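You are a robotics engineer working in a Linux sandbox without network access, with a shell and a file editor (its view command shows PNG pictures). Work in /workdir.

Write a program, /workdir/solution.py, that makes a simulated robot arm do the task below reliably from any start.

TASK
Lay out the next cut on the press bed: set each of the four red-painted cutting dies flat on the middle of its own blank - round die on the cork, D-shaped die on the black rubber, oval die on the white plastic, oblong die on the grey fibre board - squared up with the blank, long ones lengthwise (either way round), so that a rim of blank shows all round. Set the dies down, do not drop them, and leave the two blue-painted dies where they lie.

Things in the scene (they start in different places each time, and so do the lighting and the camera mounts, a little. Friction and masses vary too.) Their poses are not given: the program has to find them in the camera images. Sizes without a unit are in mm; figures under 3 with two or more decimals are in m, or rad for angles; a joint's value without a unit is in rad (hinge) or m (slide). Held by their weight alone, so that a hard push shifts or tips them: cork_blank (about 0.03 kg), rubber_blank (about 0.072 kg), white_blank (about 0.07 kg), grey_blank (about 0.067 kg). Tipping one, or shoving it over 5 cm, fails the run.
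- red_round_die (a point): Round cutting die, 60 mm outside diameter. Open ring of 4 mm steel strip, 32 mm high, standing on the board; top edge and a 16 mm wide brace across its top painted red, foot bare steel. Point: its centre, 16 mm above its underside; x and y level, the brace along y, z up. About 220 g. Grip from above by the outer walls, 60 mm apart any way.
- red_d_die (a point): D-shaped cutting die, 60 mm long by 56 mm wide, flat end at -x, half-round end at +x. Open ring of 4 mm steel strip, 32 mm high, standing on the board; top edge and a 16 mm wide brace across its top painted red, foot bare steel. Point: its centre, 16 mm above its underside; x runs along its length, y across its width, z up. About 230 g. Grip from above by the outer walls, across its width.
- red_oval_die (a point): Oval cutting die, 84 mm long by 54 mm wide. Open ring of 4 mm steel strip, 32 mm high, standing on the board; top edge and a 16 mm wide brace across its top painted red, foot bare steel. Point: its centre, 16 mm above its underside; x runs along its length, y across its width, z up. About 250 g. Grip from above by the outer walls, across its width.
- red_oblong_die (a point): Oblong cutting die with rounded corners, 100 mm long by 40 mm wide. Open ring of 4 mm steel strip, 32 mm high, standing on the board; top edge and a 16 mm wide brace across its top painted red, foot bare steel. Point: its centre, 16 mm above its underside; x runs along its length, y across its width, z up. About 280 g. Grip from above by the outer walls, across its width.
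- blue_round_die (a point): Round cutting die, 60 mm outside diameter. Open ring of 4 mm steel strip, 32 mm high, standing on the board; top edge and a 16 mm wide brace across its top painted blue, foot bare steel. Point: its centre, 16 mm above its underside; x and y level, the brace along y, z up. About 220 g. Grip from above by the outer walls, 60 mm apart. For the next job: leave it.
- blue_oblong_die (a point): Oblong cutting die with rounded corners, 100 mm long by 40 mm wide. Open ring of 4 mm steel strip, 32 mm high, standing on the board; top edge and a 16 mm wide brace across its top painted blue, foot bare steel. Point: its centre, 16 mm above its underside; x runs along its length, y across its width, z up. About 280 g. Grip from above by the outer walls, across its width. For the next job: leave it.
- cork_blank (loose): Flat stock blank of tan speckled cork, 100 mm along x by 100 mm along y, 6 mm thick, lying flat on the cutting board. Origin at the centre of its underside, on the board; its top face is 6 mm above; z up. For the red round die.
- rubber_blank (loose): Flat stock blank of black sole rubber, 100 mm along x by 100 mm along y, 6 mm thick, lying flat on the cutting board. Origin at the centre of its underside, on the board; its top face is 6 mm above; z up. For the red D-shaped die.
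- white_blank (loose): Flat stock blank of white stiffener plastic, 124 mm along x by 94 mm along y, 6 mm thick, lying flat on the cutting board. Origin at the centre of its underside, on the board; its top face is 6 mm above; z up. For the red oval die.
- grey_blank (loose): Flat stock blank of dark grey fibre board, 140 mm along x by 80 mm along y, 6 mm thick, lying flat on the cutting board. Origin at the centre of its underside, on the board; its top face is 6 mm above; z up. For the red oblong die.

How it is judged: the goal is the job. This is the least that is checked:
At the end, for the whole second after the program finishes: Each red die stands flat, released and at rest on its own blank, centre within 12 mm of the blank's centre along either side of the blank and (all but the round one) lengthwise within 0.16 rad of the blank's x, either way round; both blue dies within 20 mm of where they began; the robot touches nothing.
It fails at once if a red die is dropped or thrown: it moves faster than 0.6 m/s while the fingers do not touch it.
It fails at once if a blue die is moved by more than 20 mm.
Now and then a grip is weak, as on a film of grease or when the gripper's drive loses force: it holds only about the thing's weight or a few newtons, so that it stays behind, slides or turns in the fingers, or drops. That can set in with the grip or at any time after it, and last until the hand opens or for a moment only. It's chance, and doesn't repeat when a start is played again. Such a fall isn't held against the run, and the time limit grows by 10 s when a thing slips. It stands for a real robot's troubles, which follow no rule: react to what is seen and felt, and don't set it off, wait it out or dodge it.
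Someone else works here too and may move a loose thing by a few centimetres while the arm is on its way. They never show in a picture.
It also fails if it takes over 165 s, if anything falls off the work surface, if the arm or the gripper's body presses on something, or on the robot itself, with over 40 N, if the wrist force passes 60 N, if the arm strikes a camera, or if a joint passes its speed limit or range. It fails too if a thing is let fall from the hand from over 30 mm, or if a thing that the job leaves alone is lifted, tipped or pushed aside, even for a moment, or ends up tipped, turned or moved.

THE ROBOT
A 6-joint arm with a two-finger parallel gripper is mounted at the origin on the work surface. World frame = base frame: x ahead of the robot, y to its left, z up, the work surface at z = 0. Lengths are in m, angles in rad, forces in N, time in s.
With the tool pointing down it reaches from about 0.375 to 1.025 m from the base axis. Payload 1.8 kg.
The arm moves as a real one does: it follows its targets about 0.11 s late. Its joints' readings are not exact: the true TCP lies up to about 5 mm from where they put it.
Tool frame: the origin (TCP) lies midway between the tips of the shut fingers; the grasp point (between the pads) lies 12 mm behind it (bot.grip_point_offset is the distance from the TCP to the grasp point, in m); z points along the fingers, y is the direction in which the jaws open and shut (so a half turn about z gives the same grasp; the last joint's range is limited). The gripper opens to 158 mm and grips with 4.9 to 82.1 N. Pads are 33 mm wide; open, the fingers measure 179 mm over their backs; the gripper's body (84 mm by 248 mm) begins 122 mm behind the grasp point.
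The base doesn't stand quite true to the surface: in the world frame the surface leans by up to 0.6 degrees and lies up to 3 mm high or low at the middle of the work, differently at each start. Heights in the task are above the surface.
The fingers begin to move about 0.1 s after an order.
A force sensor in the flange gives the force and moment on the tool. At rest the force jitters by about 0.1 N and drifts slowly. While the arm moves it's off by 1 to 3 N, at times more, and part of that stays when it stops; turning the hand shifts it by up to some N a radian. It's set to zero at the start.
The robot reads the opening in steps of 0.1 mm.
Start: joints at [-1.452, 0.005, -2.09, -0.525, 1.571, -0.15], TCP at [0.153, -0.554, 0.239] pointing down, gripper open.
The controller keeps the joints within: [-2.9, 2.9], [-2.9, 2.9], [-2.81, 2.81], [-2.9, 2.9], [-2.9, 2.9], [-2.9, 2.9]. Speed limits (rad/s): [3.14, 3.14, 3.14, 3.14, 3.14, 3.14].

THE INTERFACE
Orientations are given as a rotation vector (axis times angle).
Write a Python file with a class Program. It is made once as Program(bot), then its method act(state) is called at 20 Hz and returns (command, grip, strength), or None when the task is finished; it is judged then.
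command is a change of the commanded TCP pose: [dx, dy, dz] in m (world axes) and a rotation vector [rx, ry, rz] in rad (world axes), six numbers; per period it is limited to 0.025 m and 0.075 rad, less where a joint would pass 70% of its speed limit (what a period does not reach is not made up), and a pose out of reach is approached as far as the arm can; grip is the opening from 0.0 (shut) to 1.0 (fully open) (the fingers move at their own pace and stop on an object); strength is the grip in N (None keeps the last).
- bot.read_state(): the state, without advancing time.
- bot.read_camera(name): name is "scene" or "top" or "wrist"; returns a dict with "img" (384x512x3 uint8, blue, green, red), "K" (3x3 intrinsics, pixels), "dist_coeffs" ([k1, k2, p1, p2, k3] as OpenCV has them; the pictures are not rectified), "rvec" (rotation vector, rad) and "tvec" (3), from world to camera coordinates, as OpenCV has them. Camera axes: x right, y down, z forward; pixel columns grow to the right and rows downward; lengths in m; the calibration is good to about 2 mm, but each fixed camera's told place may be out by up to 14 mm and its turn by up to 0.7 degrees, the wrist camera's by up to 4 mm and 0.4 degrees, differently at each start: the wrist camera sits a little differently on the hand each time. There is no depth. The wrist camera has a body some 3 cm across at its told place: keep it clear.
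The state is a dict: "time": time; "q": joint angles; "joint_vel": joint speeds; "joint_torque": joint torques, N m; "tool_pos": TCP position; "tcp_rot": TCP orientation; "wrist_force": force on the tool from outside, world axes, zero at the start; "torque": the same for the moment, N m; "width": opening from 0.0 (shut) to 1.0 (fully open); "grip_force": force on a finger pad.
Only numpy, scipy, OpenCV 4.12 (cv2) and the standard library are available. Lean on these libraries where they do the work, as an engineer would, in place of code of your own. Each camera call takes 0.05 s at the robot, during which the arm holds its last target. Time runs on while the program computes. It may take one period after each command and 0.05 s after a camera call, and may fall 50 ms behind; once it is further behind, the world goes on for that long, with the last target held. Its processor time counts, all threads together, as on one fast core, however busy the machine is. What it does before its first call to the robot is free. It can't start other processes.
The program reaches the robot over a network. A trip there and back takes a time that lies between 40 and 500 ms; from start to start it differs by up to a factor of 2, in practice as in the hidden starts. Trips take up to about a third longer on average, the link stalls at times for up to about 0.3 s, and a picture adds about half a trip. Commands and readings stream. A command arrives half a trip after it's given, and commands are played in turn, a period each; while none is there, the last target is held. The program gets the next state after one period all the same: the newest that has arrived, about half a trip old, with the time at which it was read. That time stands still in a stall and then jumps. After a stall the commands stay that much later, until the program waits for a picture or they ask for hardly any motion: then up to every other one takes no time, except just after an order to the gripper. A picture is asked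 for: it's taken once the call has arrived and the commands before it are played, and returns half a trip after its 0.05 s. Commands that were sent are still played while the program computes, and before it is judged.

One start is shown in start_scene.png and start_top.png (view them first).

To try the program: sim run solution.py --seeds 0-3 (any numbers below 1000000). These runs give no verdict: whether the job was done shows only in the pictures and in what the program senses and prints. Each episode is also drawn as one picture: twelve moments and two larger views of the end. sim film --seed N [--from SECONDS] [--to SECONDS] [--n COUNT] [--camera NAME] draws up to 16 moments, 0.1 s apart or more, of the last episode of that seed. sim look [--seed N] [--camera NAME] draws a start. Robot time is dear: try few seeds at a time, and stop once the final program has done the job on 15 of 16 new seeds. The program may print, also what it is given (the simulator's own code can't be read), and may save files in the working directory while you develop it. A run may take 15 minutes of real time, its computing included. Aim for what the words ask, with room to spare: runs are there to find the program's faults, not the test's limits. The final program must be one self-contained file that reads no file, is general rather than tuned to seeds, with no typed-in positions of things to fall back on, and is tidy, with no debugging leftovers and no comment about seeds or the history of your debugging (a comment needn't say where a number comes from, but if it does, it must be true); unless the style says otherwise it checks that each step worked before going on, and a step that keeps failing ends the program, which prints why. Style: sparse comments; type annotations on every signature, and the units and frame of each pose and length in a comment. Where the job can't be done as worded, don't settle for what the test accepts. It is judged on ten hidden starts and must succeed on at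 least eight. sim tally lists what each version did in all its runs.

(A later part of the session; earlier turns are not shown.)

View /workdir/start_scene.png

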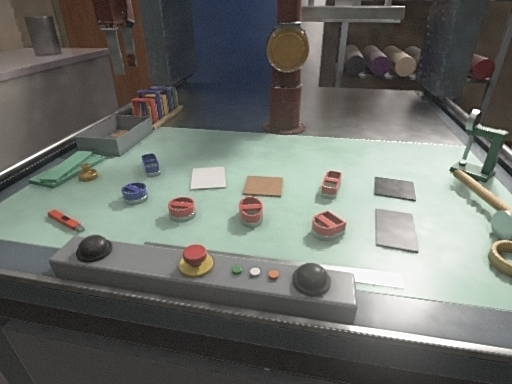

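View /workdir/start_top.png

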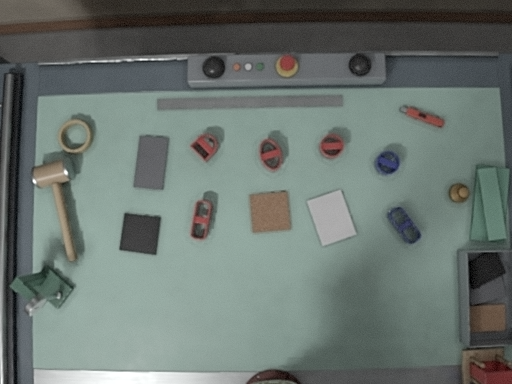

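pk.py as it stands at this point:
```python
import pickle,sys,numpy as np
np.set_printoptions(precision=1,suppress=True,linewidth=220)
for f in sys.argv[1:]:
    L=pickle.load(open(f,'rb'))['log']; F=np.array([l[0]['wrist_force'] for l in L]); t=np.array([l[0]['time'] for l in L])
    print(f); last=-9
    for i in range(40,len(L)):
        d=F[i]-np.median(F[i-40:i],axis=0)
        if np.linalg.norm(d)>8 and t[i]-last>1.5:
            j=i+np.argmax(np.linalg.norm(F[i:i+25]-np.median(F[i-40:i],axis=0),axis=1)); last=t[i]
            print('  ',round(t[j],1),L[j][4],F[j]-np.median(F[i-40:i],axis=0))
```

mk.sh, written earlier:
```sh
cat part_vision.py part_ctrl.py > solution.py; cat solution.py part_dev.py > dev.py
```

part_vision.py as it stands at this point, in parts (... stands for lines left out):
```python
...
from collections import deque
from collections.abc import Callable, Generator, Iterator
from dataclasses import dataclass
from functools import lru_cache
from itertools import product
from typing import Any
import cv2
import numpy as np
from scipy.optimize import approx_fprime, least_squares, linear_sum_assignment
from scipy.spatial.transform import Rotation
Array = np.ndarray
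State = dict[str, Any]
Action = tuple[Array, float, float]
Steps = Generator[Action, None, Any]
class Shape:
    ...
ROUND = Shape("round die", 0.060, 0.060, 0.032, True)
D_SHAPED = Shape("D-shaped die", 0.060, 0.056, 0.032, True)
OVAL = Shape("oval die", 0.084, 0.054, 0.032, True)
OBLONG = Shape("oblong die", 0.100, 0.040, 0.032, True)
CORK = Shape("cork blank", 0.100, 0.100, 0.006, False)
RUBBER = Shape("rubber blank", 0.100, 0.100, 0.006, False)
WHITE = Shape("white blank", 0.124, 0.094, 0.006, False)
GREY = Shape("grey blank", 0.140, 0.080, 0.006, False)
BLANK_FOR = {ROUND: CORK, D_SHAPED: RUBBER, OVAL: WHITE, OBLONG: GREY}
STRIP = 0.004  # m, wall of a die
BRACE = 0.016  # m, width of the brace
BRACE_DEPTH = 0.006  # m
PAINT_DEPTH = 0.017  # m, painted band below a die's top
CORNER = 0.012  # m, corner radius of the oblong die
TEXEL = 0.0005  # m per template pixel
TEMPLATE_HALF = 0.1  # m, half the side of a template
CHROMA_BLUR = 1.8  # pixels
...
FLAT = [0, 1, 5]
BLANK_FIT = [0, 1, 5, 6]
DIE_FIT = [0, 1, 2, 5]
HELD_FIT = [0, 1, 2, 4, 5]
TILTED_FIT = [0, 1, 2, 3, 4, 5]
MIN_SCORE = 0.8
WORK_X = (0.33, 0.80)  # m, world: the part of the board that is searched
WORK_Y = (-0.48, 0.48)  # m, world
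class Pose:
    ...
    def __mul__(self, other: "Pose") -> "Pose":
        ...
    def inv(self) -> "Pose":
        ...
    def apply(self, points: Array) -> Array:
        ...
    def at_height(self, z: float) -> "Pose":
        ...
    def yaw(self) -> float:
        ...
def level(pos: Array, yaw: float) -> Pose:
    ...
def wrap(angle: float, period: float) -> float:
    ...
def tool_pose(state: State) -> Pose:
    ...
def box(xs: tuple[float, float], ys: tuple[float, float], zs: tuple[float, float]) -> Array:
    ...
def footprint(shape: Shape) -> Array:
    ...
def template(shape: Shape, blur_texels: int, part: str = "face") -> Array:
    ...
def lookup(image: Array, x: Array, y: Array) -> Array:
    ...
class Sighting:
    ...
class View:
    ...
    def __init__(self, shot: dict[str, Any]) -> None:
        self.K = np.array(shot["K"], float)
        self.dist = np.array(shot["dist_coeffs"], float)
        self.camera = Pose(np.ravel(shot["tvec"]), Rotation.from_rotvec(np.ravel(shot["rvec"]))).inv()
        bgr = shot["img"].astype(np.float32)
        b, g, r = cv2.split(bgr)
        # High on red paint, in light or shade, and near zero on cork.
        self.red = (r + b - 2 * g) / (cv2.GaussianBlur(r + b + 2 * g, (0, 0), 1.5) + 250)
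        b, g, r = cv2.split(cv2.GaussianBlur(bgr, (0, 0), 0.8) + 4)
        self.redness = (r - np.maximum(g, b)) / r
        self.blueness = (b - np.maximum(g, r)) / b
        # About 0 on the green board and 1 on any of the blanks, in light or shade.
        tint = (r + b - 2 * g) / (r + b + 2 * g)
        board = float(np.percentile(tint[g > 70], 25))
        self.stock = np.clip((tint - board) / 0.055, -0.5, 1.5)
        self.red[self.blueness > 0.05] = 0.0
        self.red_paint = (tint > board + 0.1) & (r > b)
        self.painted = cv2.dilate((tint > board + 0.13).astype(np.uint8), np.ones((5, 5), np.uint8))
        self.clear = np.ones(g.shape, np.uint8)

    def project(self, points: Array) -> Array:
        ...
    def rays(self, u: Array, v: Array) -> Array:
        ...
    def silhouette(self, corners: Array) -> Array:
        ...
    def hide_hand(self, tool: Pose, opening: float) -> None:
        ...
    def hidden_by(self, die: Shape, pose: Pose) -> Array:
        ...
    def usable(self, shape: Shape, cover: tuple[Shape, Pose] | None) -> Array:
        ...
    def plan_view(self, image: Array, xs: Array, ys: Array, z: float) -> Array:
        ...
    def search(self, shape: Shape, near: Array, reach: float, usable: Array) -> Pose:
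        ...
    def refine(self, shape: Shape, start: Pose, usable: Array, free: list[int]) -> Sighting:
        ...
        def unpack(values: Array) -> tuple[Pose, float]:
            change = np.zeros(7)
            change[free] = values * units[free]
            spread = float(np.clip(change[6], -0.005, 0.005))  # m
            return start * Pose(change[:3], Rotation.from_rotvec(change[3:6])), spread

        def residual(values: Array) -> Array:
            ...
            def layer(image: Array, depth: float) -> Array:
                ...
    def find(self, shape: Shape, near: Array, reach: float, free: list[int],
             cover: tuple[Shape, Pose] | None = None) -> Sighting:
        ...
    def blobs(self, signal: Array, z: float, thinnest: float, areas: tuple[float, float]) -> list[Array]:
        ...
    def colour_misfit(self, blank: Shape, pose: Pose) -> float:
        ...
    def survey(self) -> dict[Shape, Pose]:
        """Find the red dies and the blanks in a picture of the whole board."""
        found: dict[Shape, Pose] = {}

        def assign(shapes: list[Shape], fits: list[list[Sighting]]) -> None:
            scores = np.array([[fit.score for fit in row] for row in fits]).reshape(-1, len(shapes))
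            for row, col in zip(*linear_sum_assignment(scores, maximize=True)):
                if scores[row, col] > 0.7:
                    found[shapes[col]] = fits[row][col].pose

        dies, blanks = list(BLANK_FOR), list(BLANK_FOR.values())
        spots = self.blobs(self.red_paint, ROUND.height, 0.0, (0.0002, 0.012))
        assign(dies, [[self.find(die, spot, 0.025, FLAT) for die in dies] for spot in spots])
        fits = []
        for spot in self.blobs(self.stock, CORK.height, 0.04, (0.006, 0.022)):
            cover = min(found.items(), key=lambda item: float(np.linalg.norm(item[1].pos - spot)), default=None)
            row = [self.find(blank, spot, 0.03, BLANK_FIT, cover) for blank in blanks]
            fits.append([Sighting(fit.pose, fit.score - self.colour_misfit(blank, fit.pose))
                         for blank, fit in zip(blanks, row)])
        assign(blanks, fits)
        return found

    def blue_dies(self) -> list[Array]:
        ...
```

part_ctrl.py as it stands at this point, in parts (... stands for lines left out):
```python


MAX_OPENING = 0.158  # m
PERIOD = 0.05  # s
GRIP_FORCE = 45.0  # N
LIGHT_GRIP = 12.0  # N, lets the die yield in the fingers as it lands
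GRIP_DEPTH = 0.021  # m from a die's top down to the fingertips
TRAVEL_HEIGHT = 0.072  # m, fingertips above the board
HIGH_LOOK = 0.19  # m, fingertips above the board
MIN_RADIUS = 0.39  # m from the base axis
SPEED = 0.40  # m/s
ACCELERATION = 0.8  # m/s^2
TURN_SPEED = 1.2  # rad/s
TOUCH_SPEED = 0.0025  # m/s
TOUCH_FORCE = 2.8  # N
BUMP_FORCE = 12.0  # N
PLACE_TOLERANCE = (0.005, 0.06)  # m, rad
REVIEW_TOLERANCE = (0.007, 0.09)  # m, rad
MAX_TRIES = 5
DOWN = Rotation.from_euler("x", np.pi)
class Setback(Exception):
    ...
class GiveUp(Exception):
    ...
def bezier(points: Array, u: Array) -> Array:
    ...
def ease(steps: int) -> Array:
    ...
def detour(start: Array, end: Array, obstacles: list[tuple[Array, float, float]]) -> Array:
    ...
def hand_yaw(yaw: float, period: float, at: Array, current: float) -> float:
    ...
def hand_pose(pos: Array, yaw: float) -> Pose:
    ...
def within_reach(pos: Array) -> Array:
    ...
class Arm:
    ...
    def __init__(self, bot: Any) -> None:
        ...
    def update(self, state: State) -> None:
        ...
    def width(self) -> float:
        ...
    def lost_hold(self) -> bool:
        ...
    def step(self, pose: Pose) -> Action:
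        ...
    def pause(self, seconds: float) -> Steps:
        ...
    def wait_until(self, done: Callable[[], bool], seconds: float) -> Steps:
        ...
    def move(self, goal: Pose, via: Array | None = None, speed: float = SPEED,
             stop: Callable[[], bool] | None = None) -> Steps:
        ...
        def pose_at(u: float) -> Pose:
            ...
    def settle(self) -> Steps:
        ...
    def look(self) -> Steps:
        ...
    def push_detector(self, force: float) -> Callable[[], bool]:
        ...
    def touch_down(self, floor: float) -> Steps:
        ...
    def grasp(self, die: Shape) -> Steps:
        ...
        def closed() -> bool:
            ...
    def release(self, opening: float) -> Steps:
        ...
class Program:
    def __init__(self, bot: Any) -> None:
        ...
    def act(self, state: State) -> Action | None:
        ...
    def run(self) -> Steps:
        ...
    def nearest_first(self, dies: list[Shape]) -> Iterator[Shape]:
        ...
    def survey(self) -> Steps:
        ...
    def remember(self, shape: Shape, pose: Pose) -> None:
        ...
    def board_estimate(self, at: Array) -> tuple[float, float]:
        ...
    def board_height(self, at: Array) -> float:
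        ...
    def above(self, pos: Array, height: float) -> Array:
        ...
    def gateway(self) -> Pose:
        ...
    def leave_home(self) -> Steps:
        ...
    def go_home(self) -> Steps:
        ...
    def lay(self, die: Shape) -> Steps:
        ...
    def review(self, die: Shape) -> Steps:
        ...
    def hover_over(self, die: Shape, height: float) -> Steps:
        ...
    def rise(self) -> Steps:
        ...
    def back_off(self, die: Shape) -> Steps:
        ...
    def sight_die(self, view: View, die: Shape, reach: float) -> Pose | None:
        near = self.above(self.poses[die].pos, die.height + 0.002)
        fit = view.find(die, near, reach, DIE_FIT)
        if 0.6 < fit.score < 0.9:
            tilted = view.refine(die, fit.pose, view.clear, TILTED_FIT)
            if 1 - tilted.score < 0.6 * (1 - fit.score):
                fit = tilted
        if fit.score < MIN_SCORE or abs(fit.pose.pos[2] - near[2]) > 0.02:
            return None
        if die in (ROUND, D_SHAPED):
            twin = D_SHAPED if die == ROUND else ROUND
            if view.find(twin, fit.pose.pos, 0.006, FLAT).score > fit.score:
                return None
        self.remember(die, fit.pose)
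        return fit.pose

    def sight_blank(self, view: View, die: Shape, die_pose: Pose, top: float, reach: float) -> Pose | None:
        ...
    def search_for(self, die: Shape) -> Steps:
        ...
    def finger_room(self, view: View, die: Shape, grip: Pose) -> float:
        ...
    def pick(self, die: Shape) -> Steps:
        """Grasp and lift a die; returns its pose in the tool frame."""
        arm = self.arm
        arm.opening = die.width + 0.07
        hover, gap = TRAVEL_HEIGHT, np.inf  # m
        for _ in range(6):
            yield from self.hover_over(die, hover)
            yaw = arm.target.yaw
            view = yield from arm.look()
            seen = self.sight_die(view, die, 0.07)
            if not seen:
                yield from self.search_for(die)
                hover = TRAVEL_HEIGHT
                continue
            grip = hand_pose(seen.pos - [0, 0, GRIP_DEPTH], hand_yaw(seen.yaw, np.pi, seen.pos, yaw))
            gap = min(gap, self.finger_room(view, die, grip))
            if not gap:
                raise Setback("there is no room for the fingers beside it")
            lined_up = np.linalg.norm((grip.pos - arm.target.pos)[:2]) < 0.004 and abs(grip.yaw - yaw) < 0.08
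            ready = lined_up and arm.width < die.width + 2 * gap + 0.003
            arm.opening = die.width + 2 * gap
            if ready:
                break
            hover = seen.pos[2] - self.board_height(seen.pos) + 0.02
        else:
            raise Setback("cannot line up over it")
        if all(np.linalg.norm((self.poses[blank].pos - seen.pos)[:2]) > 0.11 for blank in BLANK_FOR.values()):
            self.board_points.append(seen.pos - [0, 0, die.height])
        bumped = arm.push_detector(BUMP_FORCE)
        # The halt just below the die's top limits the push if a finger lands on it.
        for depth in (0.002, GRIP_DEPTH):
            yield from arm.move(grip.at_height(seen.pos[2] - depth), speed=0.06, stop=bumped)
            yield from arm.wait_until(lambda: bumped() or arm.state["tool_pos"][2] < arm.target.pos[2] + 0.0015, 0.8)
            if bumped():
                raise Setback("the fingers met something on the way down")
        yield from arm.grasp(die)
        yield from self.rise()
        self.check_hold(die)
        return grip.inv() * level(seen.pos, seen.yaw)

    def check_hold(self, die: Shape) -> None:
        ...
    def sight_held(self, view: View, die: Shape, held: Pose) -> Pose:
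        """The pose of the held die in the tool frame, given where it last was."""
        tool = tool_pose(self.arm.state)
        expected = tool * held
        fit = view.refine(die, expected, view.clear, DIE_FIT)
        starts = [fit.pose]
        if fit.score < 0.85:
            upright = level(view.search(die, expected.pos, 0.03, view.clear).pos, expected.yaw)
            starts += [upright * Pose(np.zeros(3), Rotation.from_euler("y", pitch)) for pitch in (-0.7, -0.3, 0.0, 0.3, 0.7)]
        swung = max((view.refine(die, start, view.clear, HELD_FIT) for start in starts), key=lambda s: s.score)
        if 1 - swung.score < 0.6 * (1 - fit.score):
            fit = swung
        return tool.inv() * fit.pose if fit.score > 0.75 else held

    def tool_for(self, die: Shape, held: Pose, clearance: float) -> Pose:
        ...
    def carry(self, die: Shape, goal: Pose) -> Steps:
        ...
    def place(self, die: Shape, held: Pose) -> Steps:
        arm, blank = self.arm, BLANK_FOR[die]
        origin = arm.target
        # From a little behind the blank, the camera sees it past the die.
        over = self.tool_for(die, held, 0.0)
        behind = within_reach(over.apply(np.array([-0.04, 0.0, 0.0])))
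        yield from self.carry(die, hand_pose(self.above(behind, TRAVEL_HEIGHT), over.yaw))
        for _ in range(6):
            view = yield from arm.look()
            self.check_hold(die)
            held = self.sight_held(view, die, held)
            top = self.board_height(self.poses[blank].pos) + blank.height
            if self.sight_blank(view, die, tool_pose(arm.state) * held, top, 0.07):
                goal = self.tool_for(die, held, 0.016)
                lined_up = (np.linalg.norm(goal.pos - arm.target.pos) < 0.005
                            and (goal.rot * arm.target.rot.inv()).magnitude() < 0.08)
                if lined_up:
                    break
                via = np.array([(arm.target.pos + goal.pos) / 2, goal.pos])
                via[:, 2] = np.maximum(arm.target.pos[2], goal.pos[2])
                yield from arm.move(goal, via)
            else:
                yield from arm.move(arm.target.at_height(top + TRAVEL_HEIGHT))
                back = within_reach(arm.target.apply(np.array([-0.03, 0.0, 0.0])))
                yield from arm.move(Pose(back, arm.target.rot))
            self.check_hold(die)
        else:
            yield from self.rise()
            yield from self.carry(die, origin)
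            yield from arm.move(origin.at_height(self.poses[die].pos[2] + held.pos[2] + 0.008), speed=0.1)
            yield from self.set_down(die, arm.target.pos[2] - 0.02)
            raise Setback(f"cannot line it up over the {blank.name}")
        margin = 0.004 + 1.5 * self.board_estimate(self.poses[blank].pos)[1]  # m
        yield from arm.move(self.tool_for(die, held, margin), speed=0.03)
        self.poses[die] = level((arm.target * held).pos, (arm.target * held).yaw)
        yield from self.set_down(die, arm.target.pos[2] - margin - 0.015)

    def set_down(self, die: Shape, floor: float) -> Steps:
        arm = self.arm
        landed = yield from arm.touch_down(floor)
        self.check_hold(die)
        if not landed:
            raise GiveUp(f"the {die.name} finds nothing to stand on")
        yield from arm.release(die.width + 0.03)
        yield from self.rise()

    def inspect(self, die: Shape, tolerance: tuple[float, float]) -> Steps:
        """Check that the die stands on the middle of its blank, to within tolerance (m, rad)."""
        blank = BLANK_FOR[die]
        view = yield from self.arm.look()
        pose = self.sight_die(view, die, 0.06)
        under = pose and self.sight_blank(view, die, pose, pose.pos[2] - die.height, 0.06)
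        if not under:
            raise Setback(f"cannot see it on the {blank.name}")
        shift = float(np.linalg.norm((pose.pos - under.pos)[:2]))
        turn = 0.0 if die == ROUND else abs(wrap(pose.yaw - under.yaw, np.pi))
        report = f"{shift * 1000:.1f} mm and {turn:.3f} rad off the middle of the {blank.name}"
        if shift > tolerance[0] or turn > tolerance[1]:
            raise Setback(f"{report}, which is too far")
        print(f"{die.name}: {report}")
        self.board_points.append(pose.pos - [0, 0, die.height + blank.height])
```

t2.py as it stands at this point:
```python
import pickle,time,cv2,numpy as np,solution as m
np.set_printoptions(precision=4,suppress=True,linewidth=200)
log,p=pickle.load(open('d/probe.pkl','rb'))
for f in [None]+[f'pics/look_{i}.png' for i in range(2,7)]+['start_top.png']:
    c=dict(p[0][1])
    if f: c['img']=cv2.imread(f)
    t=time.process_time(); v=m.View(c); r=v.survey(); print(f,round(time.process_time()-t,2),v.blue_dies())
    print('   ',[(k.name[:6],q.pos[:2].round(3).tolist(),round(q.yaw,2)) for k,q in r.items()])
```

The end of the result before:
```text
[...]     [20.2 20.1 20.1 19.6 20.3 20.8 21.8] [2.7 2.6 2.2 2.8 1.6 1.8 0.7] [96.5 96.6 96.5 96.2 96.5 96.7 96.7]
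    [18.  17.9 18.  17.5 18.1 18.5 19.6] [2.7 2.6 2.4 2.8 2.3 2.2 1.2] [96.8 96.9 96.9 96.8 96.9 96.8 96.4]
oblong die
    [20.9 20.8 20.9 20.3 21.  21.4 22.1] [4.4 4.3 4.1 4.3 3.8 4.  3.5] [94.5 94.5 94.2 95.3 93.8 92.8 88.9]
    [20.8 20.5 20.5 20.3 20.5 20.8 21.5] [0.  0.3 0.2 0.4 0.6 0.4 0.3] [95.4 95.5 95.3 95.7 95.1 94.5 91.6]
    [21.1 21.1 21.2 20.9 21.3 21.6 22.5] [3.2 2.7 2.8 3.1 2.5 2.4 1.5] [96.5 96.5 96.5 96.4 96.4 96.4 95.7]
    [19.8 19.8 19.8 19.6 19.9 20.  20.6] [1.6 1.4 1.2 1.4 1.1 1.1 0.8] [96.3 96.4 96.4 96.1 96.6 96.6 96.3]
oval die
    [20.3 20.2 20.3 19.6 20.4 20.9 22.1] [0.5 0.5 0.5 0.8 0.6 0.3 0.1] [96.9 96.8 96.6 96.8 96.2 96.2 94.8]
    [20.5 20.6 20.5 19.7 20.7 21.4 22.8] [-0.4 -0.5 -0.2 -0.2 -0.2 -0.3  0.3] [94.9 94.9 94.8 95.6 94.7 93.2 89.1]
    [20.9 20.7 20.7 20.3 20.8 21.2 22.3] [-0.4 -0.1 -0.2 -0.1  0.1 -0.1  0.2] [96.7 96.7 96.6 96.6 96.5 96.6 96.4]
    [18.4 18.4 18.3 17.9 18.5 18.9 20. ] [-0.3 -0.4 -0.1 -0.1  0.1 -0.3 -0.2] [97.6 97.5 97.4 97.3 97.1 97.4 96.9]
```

```bash
cd /workdir; python3 - <<'E'
def sub(s,a,b):
    assert s.count(a)==1,(s.count(a),a); return s.replace(a,b)
s=open('part_vision.py').read()
s=sub(s,"self.blobs(self.stock, CORK.height, 0.04, (0.006, 0.022))","self.blobs(1.5 * self.stock, CORK.height, 0.04, (0.0045, 0.024))")
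s=sub(s,"scores[row, col] > 0.7:","scores[row, col] > MIN_SCORE:")
s=sub(s,"(0, 0), 1.5) + 250)","(0, 0), 2.5) + 350)")
s=sub(s,"np.clip(change[6], -0.005, 0.005)","np.clip(change[6], -0.007, 0.004)")
open('part_vision.py','w').write(s)
s=open('part_ctrl.py').read()
s=sub(s,"LIGHT_GRIP = 12.0","LIGHT_GRIP = 9.0")
s=sub(s,"        self.board_points.append(pose.pos - [0, 0, die.height + blank.height])\n","")
s=sub(s,"""        self.remember(die, fit.pose)
        return fit.pose
""","""        if self.blank_distance(fit.pose.pos) < 0.035 and fit.pose.rot.as_matrix()[2, 2] > 0.999:
            # A dark blank makes the die look nearer than it is.
            standing = fit.pose.at_height(self.board_height(fit.pose.pos) + CORK.height + die.height)
            fit = view.refine(die, standing, view.clear, FLAT)
        self.remember(die, fit.pose)
        return fit.pose

    def blank_distance(self, pos: Array) -> float:
        return min(float(np.linalg.norm((self.poses[blank].pos - pos)[:2])) for blank in BLANK_FOR.values())
""")
s=sub(s,"if all(np.linalg.norm((self.poses[blank].pos - seen.pos)[:2]) > 0.11 for blank in BLANK_FOR.values()):","if self.blank_distance(seen.pos) > 0.11:")
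s=sub(s,"""            fit = swung
""","""            fit = swung
        elif fit.pose.pos[2] > expected.pos[2] - 0.003:
            fit = view.refine(die, fit.pose.at_height(expected.pos[2]), view.clear, FLAT)
""")
s=sub(s,"""        yield from self.set_down(die, arm.target.pos[2] - margin - 0.015)""","""        landed = yield from self.set_down(die, arm.target.pos[2] - margin - 0.015)
        self.board_points.append((landed * held).pos - [0, 0, die.height + blank.height])""")
a=s.index("    def set_down("); b=s.index("    def inspect(")
s=s[:a]+'''    def set_down(self, die: Shape, floor: float) -> Steps:
        """Land the die, let go and rise; returns the TCP pose at the landing."""
        arm = self.arm
        touched = yield from arm.touch_down(floor)
        self.check_hold(die)
        if not touched:
            raise GiveUp(f"the {die.name} finds nothing to stand on")
        landed = arm.target
        yield from arm.release(die.width + 0.03)
        yield from self.rise()
        return landed

'''+s[b:]
open('part_ctrl.py','w').write(s)
E
sh mk.sh; cat > t2.py <<'E'
import pickle,glob,cv2,numpy as np,solution as m
c0=pickle.load(open('d/probe.pkl','rb'))[1][0][1]
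cs=[pickle.load(open(f,'rb'))['pics'][0][1] for f in sorted(glob.glob('d/r*.pkl'))]+[dict(c0,img=cv2.imread('start_top.png'))]
ref=m.View.refine
def rr(s,*a):
    f=ref(s,*a); F.append((a[0],f)); return f
m.View.refine=rr
for c in cs:
    F=[]; v=m.View(c); r=v.survey()
    print(len(r),len(v.blue_dies()),[round(f.score,2) for s,q in r.items() for t,f in F if f.pose is q], len(F))
E
OMP_NUM_THREADS=1 python3 t2.py;  time sim run dev.py --seeds 6,8-10 | tee o.txt; python3 pk.py $(grep -o 'd/r.*pkl' o.txt)
```

```text
8 2 [0.99, 0.99, 0.99, 0.95, 1.0, 1.0, 1.0, 0.98] 48
8 2 [0.99, 0.98, 0.99, 0.96, 0.98, 1.0, 1.0, 1.0] 44
8 2 [0.97, 0.99, 0.99, 0.95, 0.99, 0.99, 0.99, 1.0] 48
8 2 [0.99, 0.99, 0.99, 0.95, 1.0, 1.0, 1.0, 0.98] 48
8 2 [0.98, 0.99, 0.99, 0.97, 0.99, 1.0, 0.98, 1.0] 52
8 2 [0.99, 0.99, 0.99, 0.99, 0.99, 1.0, 0.98, 1.0] 44
8 2 [0.98, 0.98, 0.99, 0.97, 0.99, 1.0, 0.99, 1.0] 44
8 2 [0.98, 0.99, 0.99, 0.97, 0.99, 1.0, 0.98, 1.0] 52
8 2 [0.97, 0.98, 0.98, 0.98, 1.0, 1.0, 0.99, 1.0] 52
8 2 [0.98, 0.98, 0.99, 0.99, 0.99, 1.0, 1.0, 1.0] 48
seed 6: ran (81.73 s, 1.88 s of it while the program computed)
  peaks (forces smoothed over 0.04 s; joint_speed as a share of its limit): {'wrist_N': 12.14, 'joint_speed': 0.37}
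  printed:
    oval die: 0.5 mm and 0.005 rad off the middle of the white blank
    round die: 0.8 mm and 0.000 rad off the middle of the cork blank
    oblong die: 1.5 mm and 0.002 rad off the middle of the grey blank
    D-shaped die: 0.6 mm and 0.007 rad off the middle of the rubber blank
    oval die: 0.4 mm and 0.006 rad off the middle of the white blank
    round die: 0.7 mm and 0.000 rad off the middle of the cork blank
    oblong die: 1.6 mm and 0.001 rad off the middle of the grey blank
    Done: all four red dies stand on their blanks.
    d/r217563406.pkl
seed 8: ran (84.58 s, 2.66 s of it while the program computed)
  peaks (forces smoothed over 0.04 s; joint_speed as a share of its limit): {'wrist_N': 9.84, 'joint_speed': 0.49}; upsets: ['red_round_die_body was moved 16 mm at 6.4 s']
  printed:
    round die: 1.5 mm and 0.000 rad off the middle of the cork blank
    D-shaped die: 1.2 mm and 0.005 rad off the middle of the rubber blank
    oval die: 1.0 mm and 0.006 rad off the middle of the white blank
    oblong die: 0.6 mm and 0.003 rad off the middle of the grey blank
    oval die: 1.0 mm and 0.001 rad off the middle of the white blank
    round die: 1.6 mm and 0.000 rad off the middle of the cork blank
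    D-shaped die: 1.5 mm and 0.004 rad off the middle of the rubber blank
    Done: all four red dies stand on their blanks.
    d/r217558336.pkl
seed 9: ran (90.46 s, 2.84 s of it while the program computed)
  peaks (forces smoothed over 0.04 s; joint_speed as a share of its limit): {'wrist_N': 15.14, 'joint_speed': 0.36}; upsets: ['red_round_die_body was moved 22 mm at 6.3 s']
  printed:
    round die: 1.3 mm and 0.000 rad off the middle of the cork blank
    oblong die: 0.8 mm and 0.009 rad off the middle of the grey blank
    D-shaped die: 0.3 mm and 0.021 rad off the middle of the rubber blank
    oval die: 0.9 mm and 0.004 rad off the middle of the white blank
    oblong die: 1.0 mm and 0.010 rad off the middle of the grey blank
    round die: 1.2 mm and 0.000 rad off the middle of the cork blank
    D-shaped die: 0.3 mm and 0.024 rad off the middle of the rubber blank
    Done: all four red dies stand on their blanks.
    d/r217585528.pkl
seed 10: ran (78.5 s, 2.25 s of it while the program computed)
  peaks (forces smoothed over 0.04 s; joint_speed as a share of its limit): {'wrist_N': 14.88, 'joint_speed': 0.53}
  printed:
    oblong die: 1.9 mm and 0.007 rad off the middle of the grey blank
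    round die: 1.0 mm and 0.000 rad off the middle of the cork blank
    oval die: 0.4 mm and 0.007 rad off the middle of the white blank
    D-shaped die: 0.2 mm and 0.011 rad off the middle of the rubber blank
    oblong die: 2.1 mm and 0.009 rad off the middle of the grey blank
    round die: 1.0 mm and 0.000 rad off the middle of the cork blank
    oval die: 0.6 mm and 0.004 rad off the middle of the white blank
    Done: all four red dies stand on their blanks.
    d/r217565190.pkl
seed 6 drawn, picture: /workdir/pics/film_14_6.png
seed 8 drawn, picture: /workdir/pics/film_14_8.png
seed 9 drawn, picture: /workdir/pics/film_14_9.png
seed 10 drawn, picture: /workdir/pics/film_14_10.png
4 run
d/r217563406.pkl
   20.0 lay/place/set_down/release/wait_until [-2.2  2.4 11.7]
   27.5 lay/pick/grasp/wait_until [ 3.5  9.3 -3.2]
   36.0 lay/place/set_down/release/wait_until [-3.4  1.7 10.4]
   52.9 lay/place/set_down/release/wait_until [-2.   0.3  9.5]
   71.4 lay/place/set_down/release/wait_until [-6.5  4.3 11.3]
d/r217558336.pkl
   21.9 lay/place/set_down/release/wait_until [-3.3  0.9 11. ]
   39.1 lay/place/set_down/release/wait_until [-5.4  3.8 11.2]
   56.6 lay/place/set_down/release/wait_until [-2.3  0.4 11.9]
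   73.8 lay/place/set_down/release/wait_until [-3.  -0.6 12.9]
d/r217585528.pkl
   24.6 lay/place/set_down/release/wait_until [-4.  -1.4 14.3]
   42.6 lay/place/set_down/release/wait_until [-2.2  1.1 11.3]
   62.9 lay/place/set_down/release/wait_until [-8.6 -3.5 14.9]
   79.5 lay/place/set_down/release/wait_until [-3.1  0.4 10.9]
d/r217565190.pkl
   19.4 lay/place/set_down/release/wait_until [-2.1  1.8 11.4]
   27.5 lay/pick/grasp/wait_until [-1.2 -8.3 -0.6]
   35.8 lay/place/set_down/release/wait_until [-3.5  0.3 11.2]
   68.0 lay/place/set_down/release/wait_until [-7.8  4.4 13.8]

real	3m56.161s
user	0m0.041s
sys	0m0.022s
```

View /workdir/pics/film_14_9.png

```bash
cd /workdir; sed -n '/^MAX_OPENING/,$p' solution.py
```

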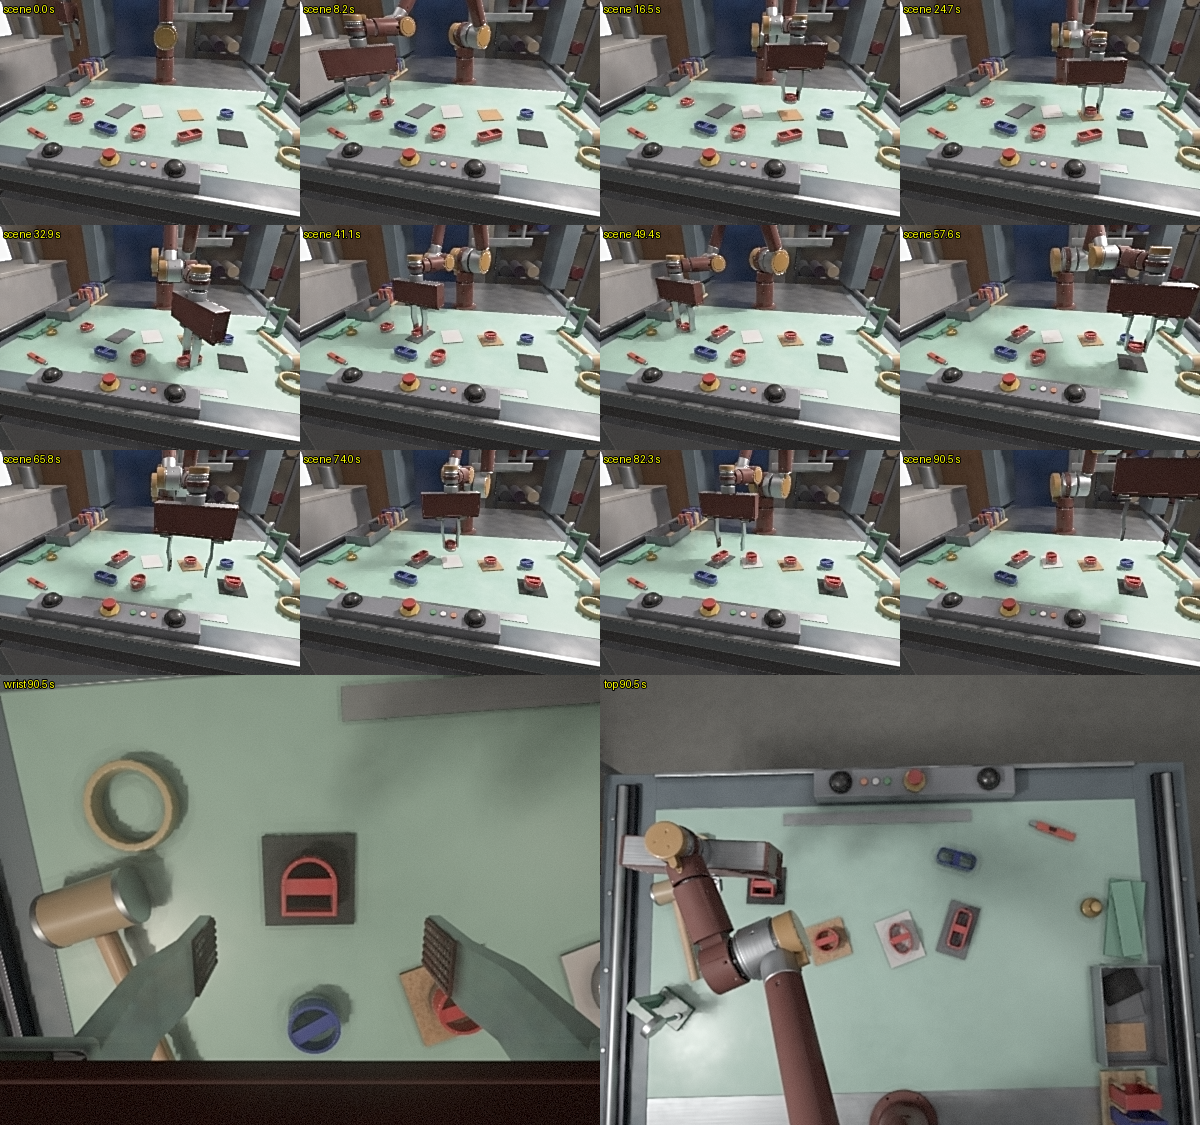

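```text
MAX_OPENING = 0.158  # m
PERIOD = 0.05  # s
GRIP_FORCE = 45.0  # N
LIGHT_GRIP = 9.0  # N, lets the die yield in the fingers as it lands
GRIP_DEPTH = 0.021  # m from a die's top down to the fingertips
TRAVEL_HEIGHT = 0.072  # m, fingertips above the board
HIGH_LOOK = 0.19  # m, fingertips above the board
MIN_RADIUS = 0.39  # m from the base axis
SPEED = 0.40  # m/s
ACCELERATION = 0.8  # m/s^2
TURN_SPEED = 1.2  # rad/s
TOUCH_SPEED = 0.0025  # m/s
TOUCH_FORCE = 2.8  # N
BUMP_FORCE = 12.0  # N
PLACE_TOLERANCE = (0.005, 0.06)  # m, rad
REVIEW_TOLERANCE = (0.007, 0.09)  # m, rad
MAX_TRIES = 5
DOWN = Rotation.from_euler("x", np.pi)


class Setback(Exception):
    """A step did not work, but may at another try."""


class GiveUp(Exception):
    """The job cannot be finished."""


def bezier(points: Array, u: Array) -> Array:
    """Cubic curves through control points (..., 4, n), sampled at u."""
    return np.stack([(1 - u)**3, 3 * u * (1 - u)**2, 3 * u**2 * (1 - u), u**3], axis=-1) @ points


def ease(steps: int) -> Array:
    t = np.linspace(0, 1, steps + 1)
    return t**3 * (10 - 15 * t + 6 * t**2)


def detour(start: Array, end: Array, obstacles: list[tuple[Array, float, float]]) -> Array:
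    """Control points (m, world) of a short path clear of obstacles given as (centre, radius, weight)."""
    along = end - start
    side = np.cross([0.0, 0.0, 1.0], along) / max(float(np.linalg.norm(along[:2])), 0.05)
    bends = list(product((0.0, 1 / 3), np.linspace(-0.24, 0.24, 13)))
    inner = np.array([[start + a * along + b * side, end - c * along + d * side]
                      for (a, b), (c, d) in product(bends, bends)])
    curves = np.concatenate([np.broadcast_to(start, (len(inner), 1, 3)), inner,
                             np.broadcast_to(end, (len(inner), 1, 3))], axis=1)
    xy = bezier(curves, np.linspace(0, 1, 30))[..., :2]
    lengths = np.linalg.norm(np.diff(xy, axis=1), axis=2)
    xy = xy[:, 1:]
    risk = 1e3 * np.maximum(MIN_RADIUS - np.linalg.norm(xy, axis=2), 0)
    risk += 1e3 * np.maximum(xy[..., 0] - (WORK_X[1] - 0.07), 0)
    risk += 1e3 * np.maximum(abs(xy[..., 1]) - (WORK_Y[1] - 0.07), 0)
    for centre, radius, weight in obstacles:
        risk += weight * np.maximum(1 - np.linalg.norm(xy - centre[:2], axis=2) / radius, 0)**2
    return inner[np.argmin((lengths * (1 + risk)).sum(axis=1))]


def hand_yaw(yaw: float, period: float, at: Array, current: float) -> float:
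    """Of the yaws a period apart, the one nearest to current that suits the wrist at position at."""
    bearing = np.arctan2(at[1], at[0])
    options = [yaw + k * period for k in range(-4, 5)]
    return min((y for y in options if abs(y - bearing) < 1.9), key=lambda y: abs(y - current) + 0.5 * abs(y - bearing))


def hand_pose(pos: Array, yaw: float) -> Pose:
    return Pose(np.array(pos, float), Rotation.from_euler("z", yaw) * DOWN)


def within_reach(pos: Array) -> Array:
    stretch = max(1.0, MIN_RADIUS / float(np.linalg.norm(pos[:2])))
    return pos * [stretch, stretch, 1.0]


class Arm:
    """Smooth moves and gripper orders, as generators of one command per period."""

    def __init__(self, bot: Any) -> None:
        self.bot = bot
        self.state: State = bot.read_state()
        self.target = tool_pose(self.state)  # commanded TCP pose
        self.opening = MAX_OPENING  # m, commanded
        self.strength = GRIP_FORCE
        self.held: Shape | None = None
        self.lift: deque[float] = deque([0.0], maxlen=9)  # N, latest upward forces on the tool

    def update(self, state: State) -> None:
        self.state = state
        self.lift.append(float(state["wrist_force"][2]))

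    @property
    def width(self) -> float:
        return float(self.state["width"]) * MAX_OPENING

    @property
    def lost_hold(self) -> bool:
        return self.held is not None and self.width < self.held.width - 0.012

    def step(self, pose: Pose) -> Action:
        command = np.r_[pose.pos - self.target.pos, (pose.rot * self.target.rot.inv()).as_rotvec()]
        self.target = pose
        return command, min(self.opening / MAX_OPENING, 1.0), self.strength

    def pause(self, seconds: float) -> Steps:
        for _ in range(round(seconds / PERIOD)):
            yield self.step(self.target)

    def wait_until(self, done: Callable[[], bool], seconds: float) -> Steps:
        for _ in range(round(seconds / PERIOD)):
            if done():
                return True
            yield self.step(self.target)
        return done()

    def move(self, goal: Pose, via: Array | None = None, speed: float = SPEED,
             stop: Callable[[], bool] | None = None) -> Steps:
        """Move the TCP to goal; returns False if stop, or the loss of the held die, cut the move short."""
        start = self.target
        points = np.linspace(start.pos, goal.pos, 4)
        if via is not None:
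            points[1:3] = via
        # Yaw is taken the plain way round, which keeps the last joint within its range.
        swing = goal.yaw - start.yaw
        tilt = (Rotation.from_euler("z", -swing) * goal.rot * start.rot.inv()).as_rotvec()
        path = bezier(points, ease(50))
        turn = abs(swing) + float(np.linalg.norm(tilt))
        seconds = max(50 * np.linalg.norm(np.diff(path, axis=0), axis=1).max() / speed,
                      50 * np.sqrt(np.linalg.norm(np.diff(path, 2, axis=0), axis=1).max() / ACCELERATION),
                      1.875 * turn / TURN_SPEED, 1.2 * np.sqrt(turn), 0.3)
        progress = ease(int(np.ceil(seconds / PERIOD)))

        def pose_at(u: float) -> Pose:
            rot = Rotation.from_euler("z", u * swing) * Rotation.from_rotvec(u * tilt) * start.rot
            return Pose(bezier(points, np.array(u)), rot)

        for last, u in zip(progress, progress[1:]):
            if stop and stop():
                return False
            if self.lost_hold:
                for coasted in last + (u - last) * np.cumsum([0.8, 0.6, 0.4, 0.2]):
                    yield self.step(pose_at(min(coasted, 1.0)))
                return False
            yield self.step(pose_at(u))
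        return True

    def settle(self) -> Steps:
        """Wait until the readings show the arm at rest after all commands sent so far."""
        yield from self.pause(0.3)
        yield from self.wait_until(lambda: np.abs(self.state["joint_vel"]).max() < 0.01
                                   and np.linalg.norm(self.state["tool_pos"] - self.target.pos) < 0.002, 1.2)

    def look(self) -> Steps:
        yield from self.pause(0.35)
        view = View(self.bot.read_camera("wrist"))
        self.update(self.bot.read_state())
        view.hide_hand(tool_pose(self.state), self.width)
        return view

    def push_detector(self, force: float) -> Callable[[], bool]:
        """A test for the upward force on the tool having grown by force (N) since now."""
        rest = float(np.median(self.lift))
        return lambda: min(self.lift[-1], self.lift[-2]) - rest > force

    def touch_down(self, floor: float) -> Steps:
        """Creep down until the hand is borne up, but no lower than floor (m, world z of the TCP).

        The news of the touch comes late, and an arm that presses on flexes and skids the die outward.
        """
        self.strength = LIGHT_GRIP
        touched = self.push_detector(TOUCH_FORCE)
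        while self.target.pos[2] > floor and not (touched() or self.lost_hold):
            yield self.step(self.target.at_height(self.target.pos[2] - TOUCH_SPEED * PERIOD))
        if not (yield from self.wait_until(lambda: touched() or self.lost_hold, 1.0)) or self.lost_hold:
            return False
        yield self.step(self.target.at_height(max(self.state["tool_pos"][2], self.target.pos[2])))
        yield from self.pause(0.15)
        return True

    def grasp(self, die: Shape) -> Steps:
        self.opening, self.strength = 0.0, GRIP_FORCE
        widths: list[float] = []

        def closed() -> bool:
            widths.append(self.width)
            return len(widths) > 4 and np.ptp(widths[-4:]) < 0.0004 and self.width < die.width + 0.006

        yield from self.wait_until(closed, 3.0)
        if abs(self.width - die.width) > 0.005:
            raise Setback(f"the fingers closed to {self.width * 1000:.0f} mm, not to its width")
        self.held = die

    def release(self, opening: float) -> Steps:
        self.held = None
        self.opening = opening
        if not (yield from self.wait_until(lambda: self.width > opening - 0.012, 3.0)):
            raise GiveUp("the gripper does not open")


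class Program:
    def __init__(self, bot: Any) -> None:
        cv2.setNumThreads(1)
        self.bot = bot
        self.arm = Arm(bot)
        self.home = self.arm.target
        self.poses: dict[Shape, Pose] = {}
        self.blue: list[Array] = []  # m, world
        self.board_points: list[Array] = []  # m, world: measured points of the board's surface
        self.steps = self.run()

    def act(self, state: State) -> Action | None:
        self.arm.update(state)
        return next(self.steps, None)

    def run(self) -> Steps:
        try:
            yield from self.survey()
            yield from self.leave_home()
            for die in self.nearest_first(list(BLANK_FOR)):
                yield from self.lay(die)
            for other in self.nearest_first([shape for shape in BLANK_FOR if shape != die]):
                yield from self.review(other)
            yield from self.arm.move(self.arm.target.at_height(HIGH_LOOK))
            print("Done: all four red dies stand on their blanks.")
        except GiveUp as why:
            print(f"Stopped: {why}.")

    def nearest_first(self, dies: list[Shape]) -> Iterator[Shape]:
        while dies:
            dies.sort(key=lambda die: float(np.linalg.norm(self.poses[die].pos - self.arm.target.pos)))
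            yield dies.pop(0)

    def survey(self) -> Steps:
        wanted = [*BLANK_FOR, *BLANK_FOR.values()]
        for _ in range(3):
            view = View(self.bot.read_camera("top"))
            found = view.survey()
            if len(found) == len(wanted):
                for shape, pose in found.items():
                    self.remember(shape, pose)
                self.blue = view.blue_dies()
                return
            yield from self.arm.pause(0.2)
        raise GiveUp("cannot find the " + ", the ".join(shape.name for shape in wanted if shape not in found))

    def remember(self, shape: Shape, pose: Pose) -> None:
        """Keep a pose. A square blank has no length to see, so its side nearest the last one is taken."""
        if not shape.is_die and shape.length == shape.width:
            last = self.poses[shape].yaw if shape in self.poses else 0.0
            pose = level(pose.pos, last + wrap(pose.yaw - last, np.pi / 2))
        self.poses[shape] = pose

    def board_estimate(self, at: Array) -> tuple[float, float]:
        """World z (m) of the board and its standard error (m), from a nearly level plane through what was seen."""
        noise, offset, lean = 0.0015, 0.006, 0.007  # expected sizes: m, m, rad
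        points = np.reshape(self.board_points, (-1, 3))
        rows = np.c_[np.ones(len(points)), points[:, :2] - at[:2]] / noise
        covariance = np.linalg.inv(rows.T @ rows + np.diag(np.array([offset, lean, lean])**-2))
        return float((covariance @ rows.T @ points[:, 2])[0] / noise), float(np.sqrt(covariance[0, 0]))

    def board_height(self, at: Array) -> float:
        return self.board_estimate(at)[0]

    def above(self, pos: Array, height: float) -> Array:
        return np.array([pos[0], pos[1], self.board_height(pos) + height])

    def gateway(self) -> Pose:
        """TCP pose at the edge of the work area, between it and the home pose."""
        return hand_pose(np.array([np.mean(WORK_X), WORK_Y[0] + 0.15, HIGH_LOOK]), -0.3)

    def leave_home(self) -> Steps:
        arm = self.arm
        yield from arm.move(self.gateway())
        yield from arm.settle()
        # At the start the arm rests a little off its commanded pose; a move takes that up.
        arm.target = tool_pose(arm.state)

    def go_home(self) -> Steps:
        arm = self.arm
        corner = self.gateway().pos
        yield from arm.move(self.home, np.array([arm.target.at_height(self.home.pos[2]).pos, corner + [0, -0.05, 0.1]]))
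        yield from arm.pause(0.2)

    def lay(self, die: Shape) -> Steps:
        for _ in range(MAX_TRIES):
            try:
                held = yield from self.pick(die)
                yield from self.place(die, held)
                yield from self.inspect(die, PLACE_TOLERANCE)
                return
            except Setback as why:
                print(f"{die.name}: {why}")
                yield from self.back_off(die)
        raise GiveUp(f"the {die.name} is not in place after {MAX_TRIES} tries")

    def review(self, die: Shape) -> Steps:
        """Make sure that a die laid earlier has not been disturbed."""
        self.arm.opening = die.width + 0.07
        yield from self.hover_over(die, TRAVEL_HEIGHT)
        try:
            yield from self.inspect(die, REVIEW_TOLERANCE)
        except Setback as why:
            print(f"{die.name}: {why}")
            yield from self.lay(die)

    def hover_over(self, die: Shape, height: float) -> Steps:
        pose = self.poses[die]
        yaw = hand_yaw(pose.yaw, np.pi, pose.pos, self.arm.target.yaw)
        yield from self.arm.move(hand_pose(self.above(pose.pos, height), yaw))

    def rise(self) -> Steps:
        yield from self.arm.move(hand_pose(self.above(self.arm.target.pos, TRAVEL_HEIGHT), self.arm.target.yaw))

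    def back_off(self, die: Shape) -> Steps:
        if self.arm.opening == 0.0:
            yield from self.arm.release(die.width + 0.024)
        yield from self.rise()

    def sight_die(self, view: View, die: Shape, reach: float) -> Pose | None:
        near = self.above(self.poses[die].pos, die.height + 0.002)
        fit = view.find(die, near, reach, DIE_FIT)
        if 0.6 < fit.score < 0.9:
            tilted = view.refine(die, fit.pose, view.clear, TILTED_FIT)
            if 1 - tilted.score < 0.6 * (1 - fit.score):
                fit = tilted
        if fit.score < MIN_SCORE or abs(fit.pose.pos[2] - near[2]) > 0.02:
            return None
        if die in (ROUND, D_SHAPED):
            twin = D_SHAPED if die == ROUND else ROUND
            if view.find(twin, fit.pose.pos, 0.006, FLAT).score > fit.score:
                return None
        if self.blank_distance(fit.pose.pos) < 0.035 and fit.pose.rot.as_matrix()[2, 2] > 0.999:
            # A dark blank makes the die look nearer than it is.
            standing = fit.pose.at_height(self.board_height(fit.pose.pos) + CORK.height + die.height)
            fit = view.refine(die, standing, view.clear, FLAT)
        self.remember(die, fit.pose)
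        return fit.pose

    def blank_distance(self, pos: Array) -> float:
        return min(float(np.linalg.norm((self.poses[blank].pos - pos)[:2])) for blank in BLANK_FOR.values())

    def sight_blank(self, view: View, die: Shape, die_pose: Pose, top: float, reach: float) -> Pose | None:
        blank = BLANK_FOR[die]
        fit = view.find(blank, self.poses[blank].at_height(top).pos, reach, BLANK_FIT, (die, die_pose))
        if fit.score < MIN_SCORE or view.colour_misfit(blank, fit.pose):
            return None
        self.remember(blank, fit.pose)
        return self.poses[blank]

    def search_for(self, die: Shape) -> Steps:
        """Look for a die from higher up, and failing that with the overhead camera."""
        arm = self.arm
        arm.opening = MAX_OPENING
        yield from arm.move(hand_pose(within_reach(self.above(self.poses[die].pos, HIGH_LOOK)), arm.target.yaw))
        if not self.sight_die((yield from arm.look()), die, 0.16):
            yield from self.go_home()
            yield from self.survey()
            yield from self.leave_home()

    def finger_room(self, view: View, die: Shape, grip: Pose) -> float:
        """Widest gap (m) on each side of the die at which the fingers miss every other die."""
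        paint = view.painted & view.clear & (1 - view.hidden_by(die, self.poses[die]))
        for gap in (0.016, 0.010, 0.005):
            lanes = np.zeros_like(view.clear)
            for side in (-1, 1):
                ys = (side * (die.width / 2 + 0.008), side * (die.width / 2 + gap + 0.014))
                lanes |= view.silhouette(grip.apply(box((-0.019, 0.019), ys, (-GRIP_DEPTH, -GRIP_DEPTH))))
            if (paint & lanes).sum() < 30:
                return gap
        return 0.0

    def pick(self, die: Shape) -> Steps:
        """Grasp and lift a die; returns its pose in the tool frame."""
        arm = self.arm
        arm.opening = die.width + 0.07
        hover, gap = TRAVEL_HEIGHT, np.inf  # m
        for _ in range(6):
            yield from self.hover_over(die, hover)
            yaw = arm.target.yaw
            view = yield from arm.look()
            seen = self.sight_die(view, die, 0.07)
            if not seen:
                yield from self.search_for(die)
                hover = TRAVEL_HEIGHT
                continue
            grip = hand_pose(seen.pos - [0, 0, GRIP_DEPTH], hand_yaw(seen.yaw, np.pi, seen.pos, yaw))
            gap = min(gap, self.finger_room(view, die, grip))
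            if not gap:
                raise Setback("there is no room for the fingers beside it")
            lined_up = np.linalg.norm((grip.pos - arm.target.pos)[:2]) < 0.004 and abs(grip.yaw - yaw) < 0.08
            ready = lined_up and arm.width < die.width + 2 * gap + 0.003
            arm.opening = die.width + 2 * gap
            if ready:
                break
            hover = seen.pos[2] - self.board_height(seen.pos) + 0.02
        else:
            raise Setback("cannot line up over it")
        if self.blank_distance(seen.pos) > 0.11:
            self.board_points.append(seen.pos - [0, 0, die.height])
        bumped = arm.push_detector(BUMP_FORCE)
        # The halt just below the die's top limits the push if a finger lands on it.
        for depth in (0.002, GRIP_DEPTH):
            yield from arm.move(grip.at_height(seen.pos[2] - depth), speed=0.06, stop=bumped)
            yield from arm.wait_until(lambda: bumped() or arm.state["tool_pos"][2] < arm.target.pos[2] + 0.0015, 0.8)
            if bumped():
                raise Setback("the fingers met something on the way down")
        yield from arm.grasp(die)
        yield from self.rise()
        self.check_hold(die)
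        return grip.inv() * level(seen.pos, seen.yaw)

    def check_hold(self, die: Shape) -> None:
        if self.arm.lost_hold:
            self.poses[die] = level(self.arm.state["tool_pos"], self.arm.target.yaw)
            raise Setback("it slipped out of the fingers")

    def sight_held(self, view: View, die: Shape, held: Pose) -> Pose:
        """The pose of the held die in the tool frame, given where it last was."""
        tool = tool_pose(self.arm.state)
        expected = tool * held
        fit = view.refine(die, expected, view.clear, DIE_FIT)
        starts = [fit.pose]
        if fit.score < 0.85:
            upright = level(view.search(die, expected.pos, 0.03, view.clear).pos, expected.yaw)
            starts += [upright * Pose(np.zeros(3), Rotation.from_euler("y", pitch)) for pitch in (-0.7, -0.3, 0.0, 0.3, 0.7)]
        swung = max((view.refine(die, start, view.clear, HELD_FIT) for start in starts), key=lambda s: s.score)
        if 1 - swung.score < 0.6 * (1 - fit.score):
            fit = swung
        elif fit.pose.pos[2] > expected.pos[2] - 0.003:
            fit = view.refine(die, fit.pose.at_height(expected.pos[2]), view.clear, FLAT)
        return tool.inv() * fit.pose if fit.score > 0.75 else held

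    def tool_for(self, die: Shape, held: Pose, clearance: float) -> Pose:
        """TCP pose that holds the die level, clearance (m) over the middle of its blank."""
        blank = BLANK_FOR[die]
        pose = self.poses[blank]
        centre = self.above(pose.pos, blank.height + die.height + clearance)
        upright = Pose(np.zeros(3), DOWN) * held
        period = np.pi / 2 if die == ROUND else np.pi
        yaw = hand_yaw(pose.yaw - upright.yaw, period, pose.pos, self.arm.target.yaw)
        lean = upright.rot.apply([0.0, 0.0, 1.0])
        pitch = float(np.arctan2(lean[0], lean[2]))
        pitch = float(np.clip(pitch, -0.5, 0.5)) if abs(pitch) > 0.12 else 0.0
        rot = Rotation.from_euler("ZY", [yaw, -pitch]) * DOWN
        return Pose(centre - rot.apply(held.pos), rot)

    def carry(self, die: Shape, goal: Pose) -> Steps:
        """Carry the die round the other dies rather than over them."""
        others = [(self.poses[other].pos, (die.length + other.length) / 2 + 0.03, 40.0)
                  for other in BLANK_FOR if other != die]
        blue = [(centre, (die.length + OBLONG.length) / 2 + 0.03, 120.0) for centre in self.blue]
        yield from self.arm.move(goal, detour(self.arm.target.pos, goal.pos, others + blue))
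        self.check_hold(die)

    def place(self, die: Shape, held: Pose) -> Steps:
        arm, blank = self.arm, BLANK_FOR[die]
        origin = arm.target
        # From a little behind the blank, the camera sees it past the die.
        over = self.tool_for(die, held, 0.0)
        behind = within_reach(over.apply(np.array([-0.04, 0.0, 0.0])))
        yield from self.carry(die, hand_pose(self.above(behind, TRAVEL_HEIGHT), over.yaw))
        for _ in range(6):
            view = yield from arm.look()
            self.check_hold(die)
            held = self.sight_held(view, die, held)
            top = self.board_height(self.poses[blank].pos) + blank.height
            if self.sight_blank(view, die, tool_pose(arm.state) * held, top, 0.07):
                goal = self.tool_for(die, held, 0.016)
                lined_up = (np.linalg.norm(goal.pos - arm.target.pos) < 0.005
                            and (goal.rot * arm.target.rot.inv()).magnitude() < 0.08)
                if lined_up:
                    break
                via = np.array([(arm.target.pos + goal.pos) / 2, goal.pos])
                via[:, 2] = np.maximum(arm.target.pos[2], goal.pos[2])
                yield from arm.move(goal, via)
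            else:
                yield from arm.move(arm.target.at_height(top + TRAVEL_HEIGHT))
                back = within_reach(arm.target.apply(np.array([-0.03, 0.0, 0.0])))
                yield from arm.move(Pose(back, arm.target.rot))
            self.check_hold(die)
        else:
            yield from self.rise()
            yield from self.carry(die, origin)
            yield from arm.move(origin.at_height(self.poses[die].pos[2] + held.pos[2] + 0.008), speed=0.1)
            yield from self.set_down(die, arm.target.pos[2] - 0.02)
            raise Setback(f"cannot line it up over the {blank.name}")
        margin = 0.004 + 1.5 * self.board_estimate(self.poses[blank].pos)[1]  # m
        yield from arm.move(self.tool_for(die, held, margin), speed=0.03)
        self.poses[die] = level((arm.target * held).pos, (arm.target * held).yaw)
        landed = yield from self.set_down(die, arm.target.pos[2] - margin - 0.015)
        self.board_points.append((landed * held).pos - [0, 0, die.height + blank.height])

    def set_down(self, die: Shape, floor: float) -> Steps:
        """Land the die, let go and rise; returns the TCP pose at the landing."""
        arm = self.arm
        touched = yield from arm.touch_down(floor)
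        self.check_hold(die)
        if not touched:
            raise GiveUp(f"the {die.name} finds nothing to stand on")
        landed = arm.target
        yield from arm.release(die.width + 0.03)
        yield from self.rise()
        return landed

    def inspect(self, die: Shape, tolerance: tuple[float, float]) -> Steps:
        """Check that the die stands on the middle of its blank, to within tolerance (m, rad)."""
        blank = BLANK_FOR[die]
        view = yield from self.arm.look()
        pose = self.sight_die(view, die, 0.06)
        under = pose and self.sight_blank(view, die, pose, pose.pos[2] - die.height, 0.06)
        if not under:
            raise Setback(f"cannot see it on the {blank.name}")
        shift = float(np.linalg.norm((pose.pos - under.pos)[:2]))
        turn = 0.0 if die == ROUND else abs(wrap(pose.yaw - under.yaw, np.pi))
        report = f"{shift * 1000:.1f} mm and {turn:.3f} rad off the middle of the {blank.name}"
        if shift > tolerance[0] or turn > tolerance[1]:
            raise Setback(f"{report}, which is too far")
        print(f"{die.name}: {report}")
```

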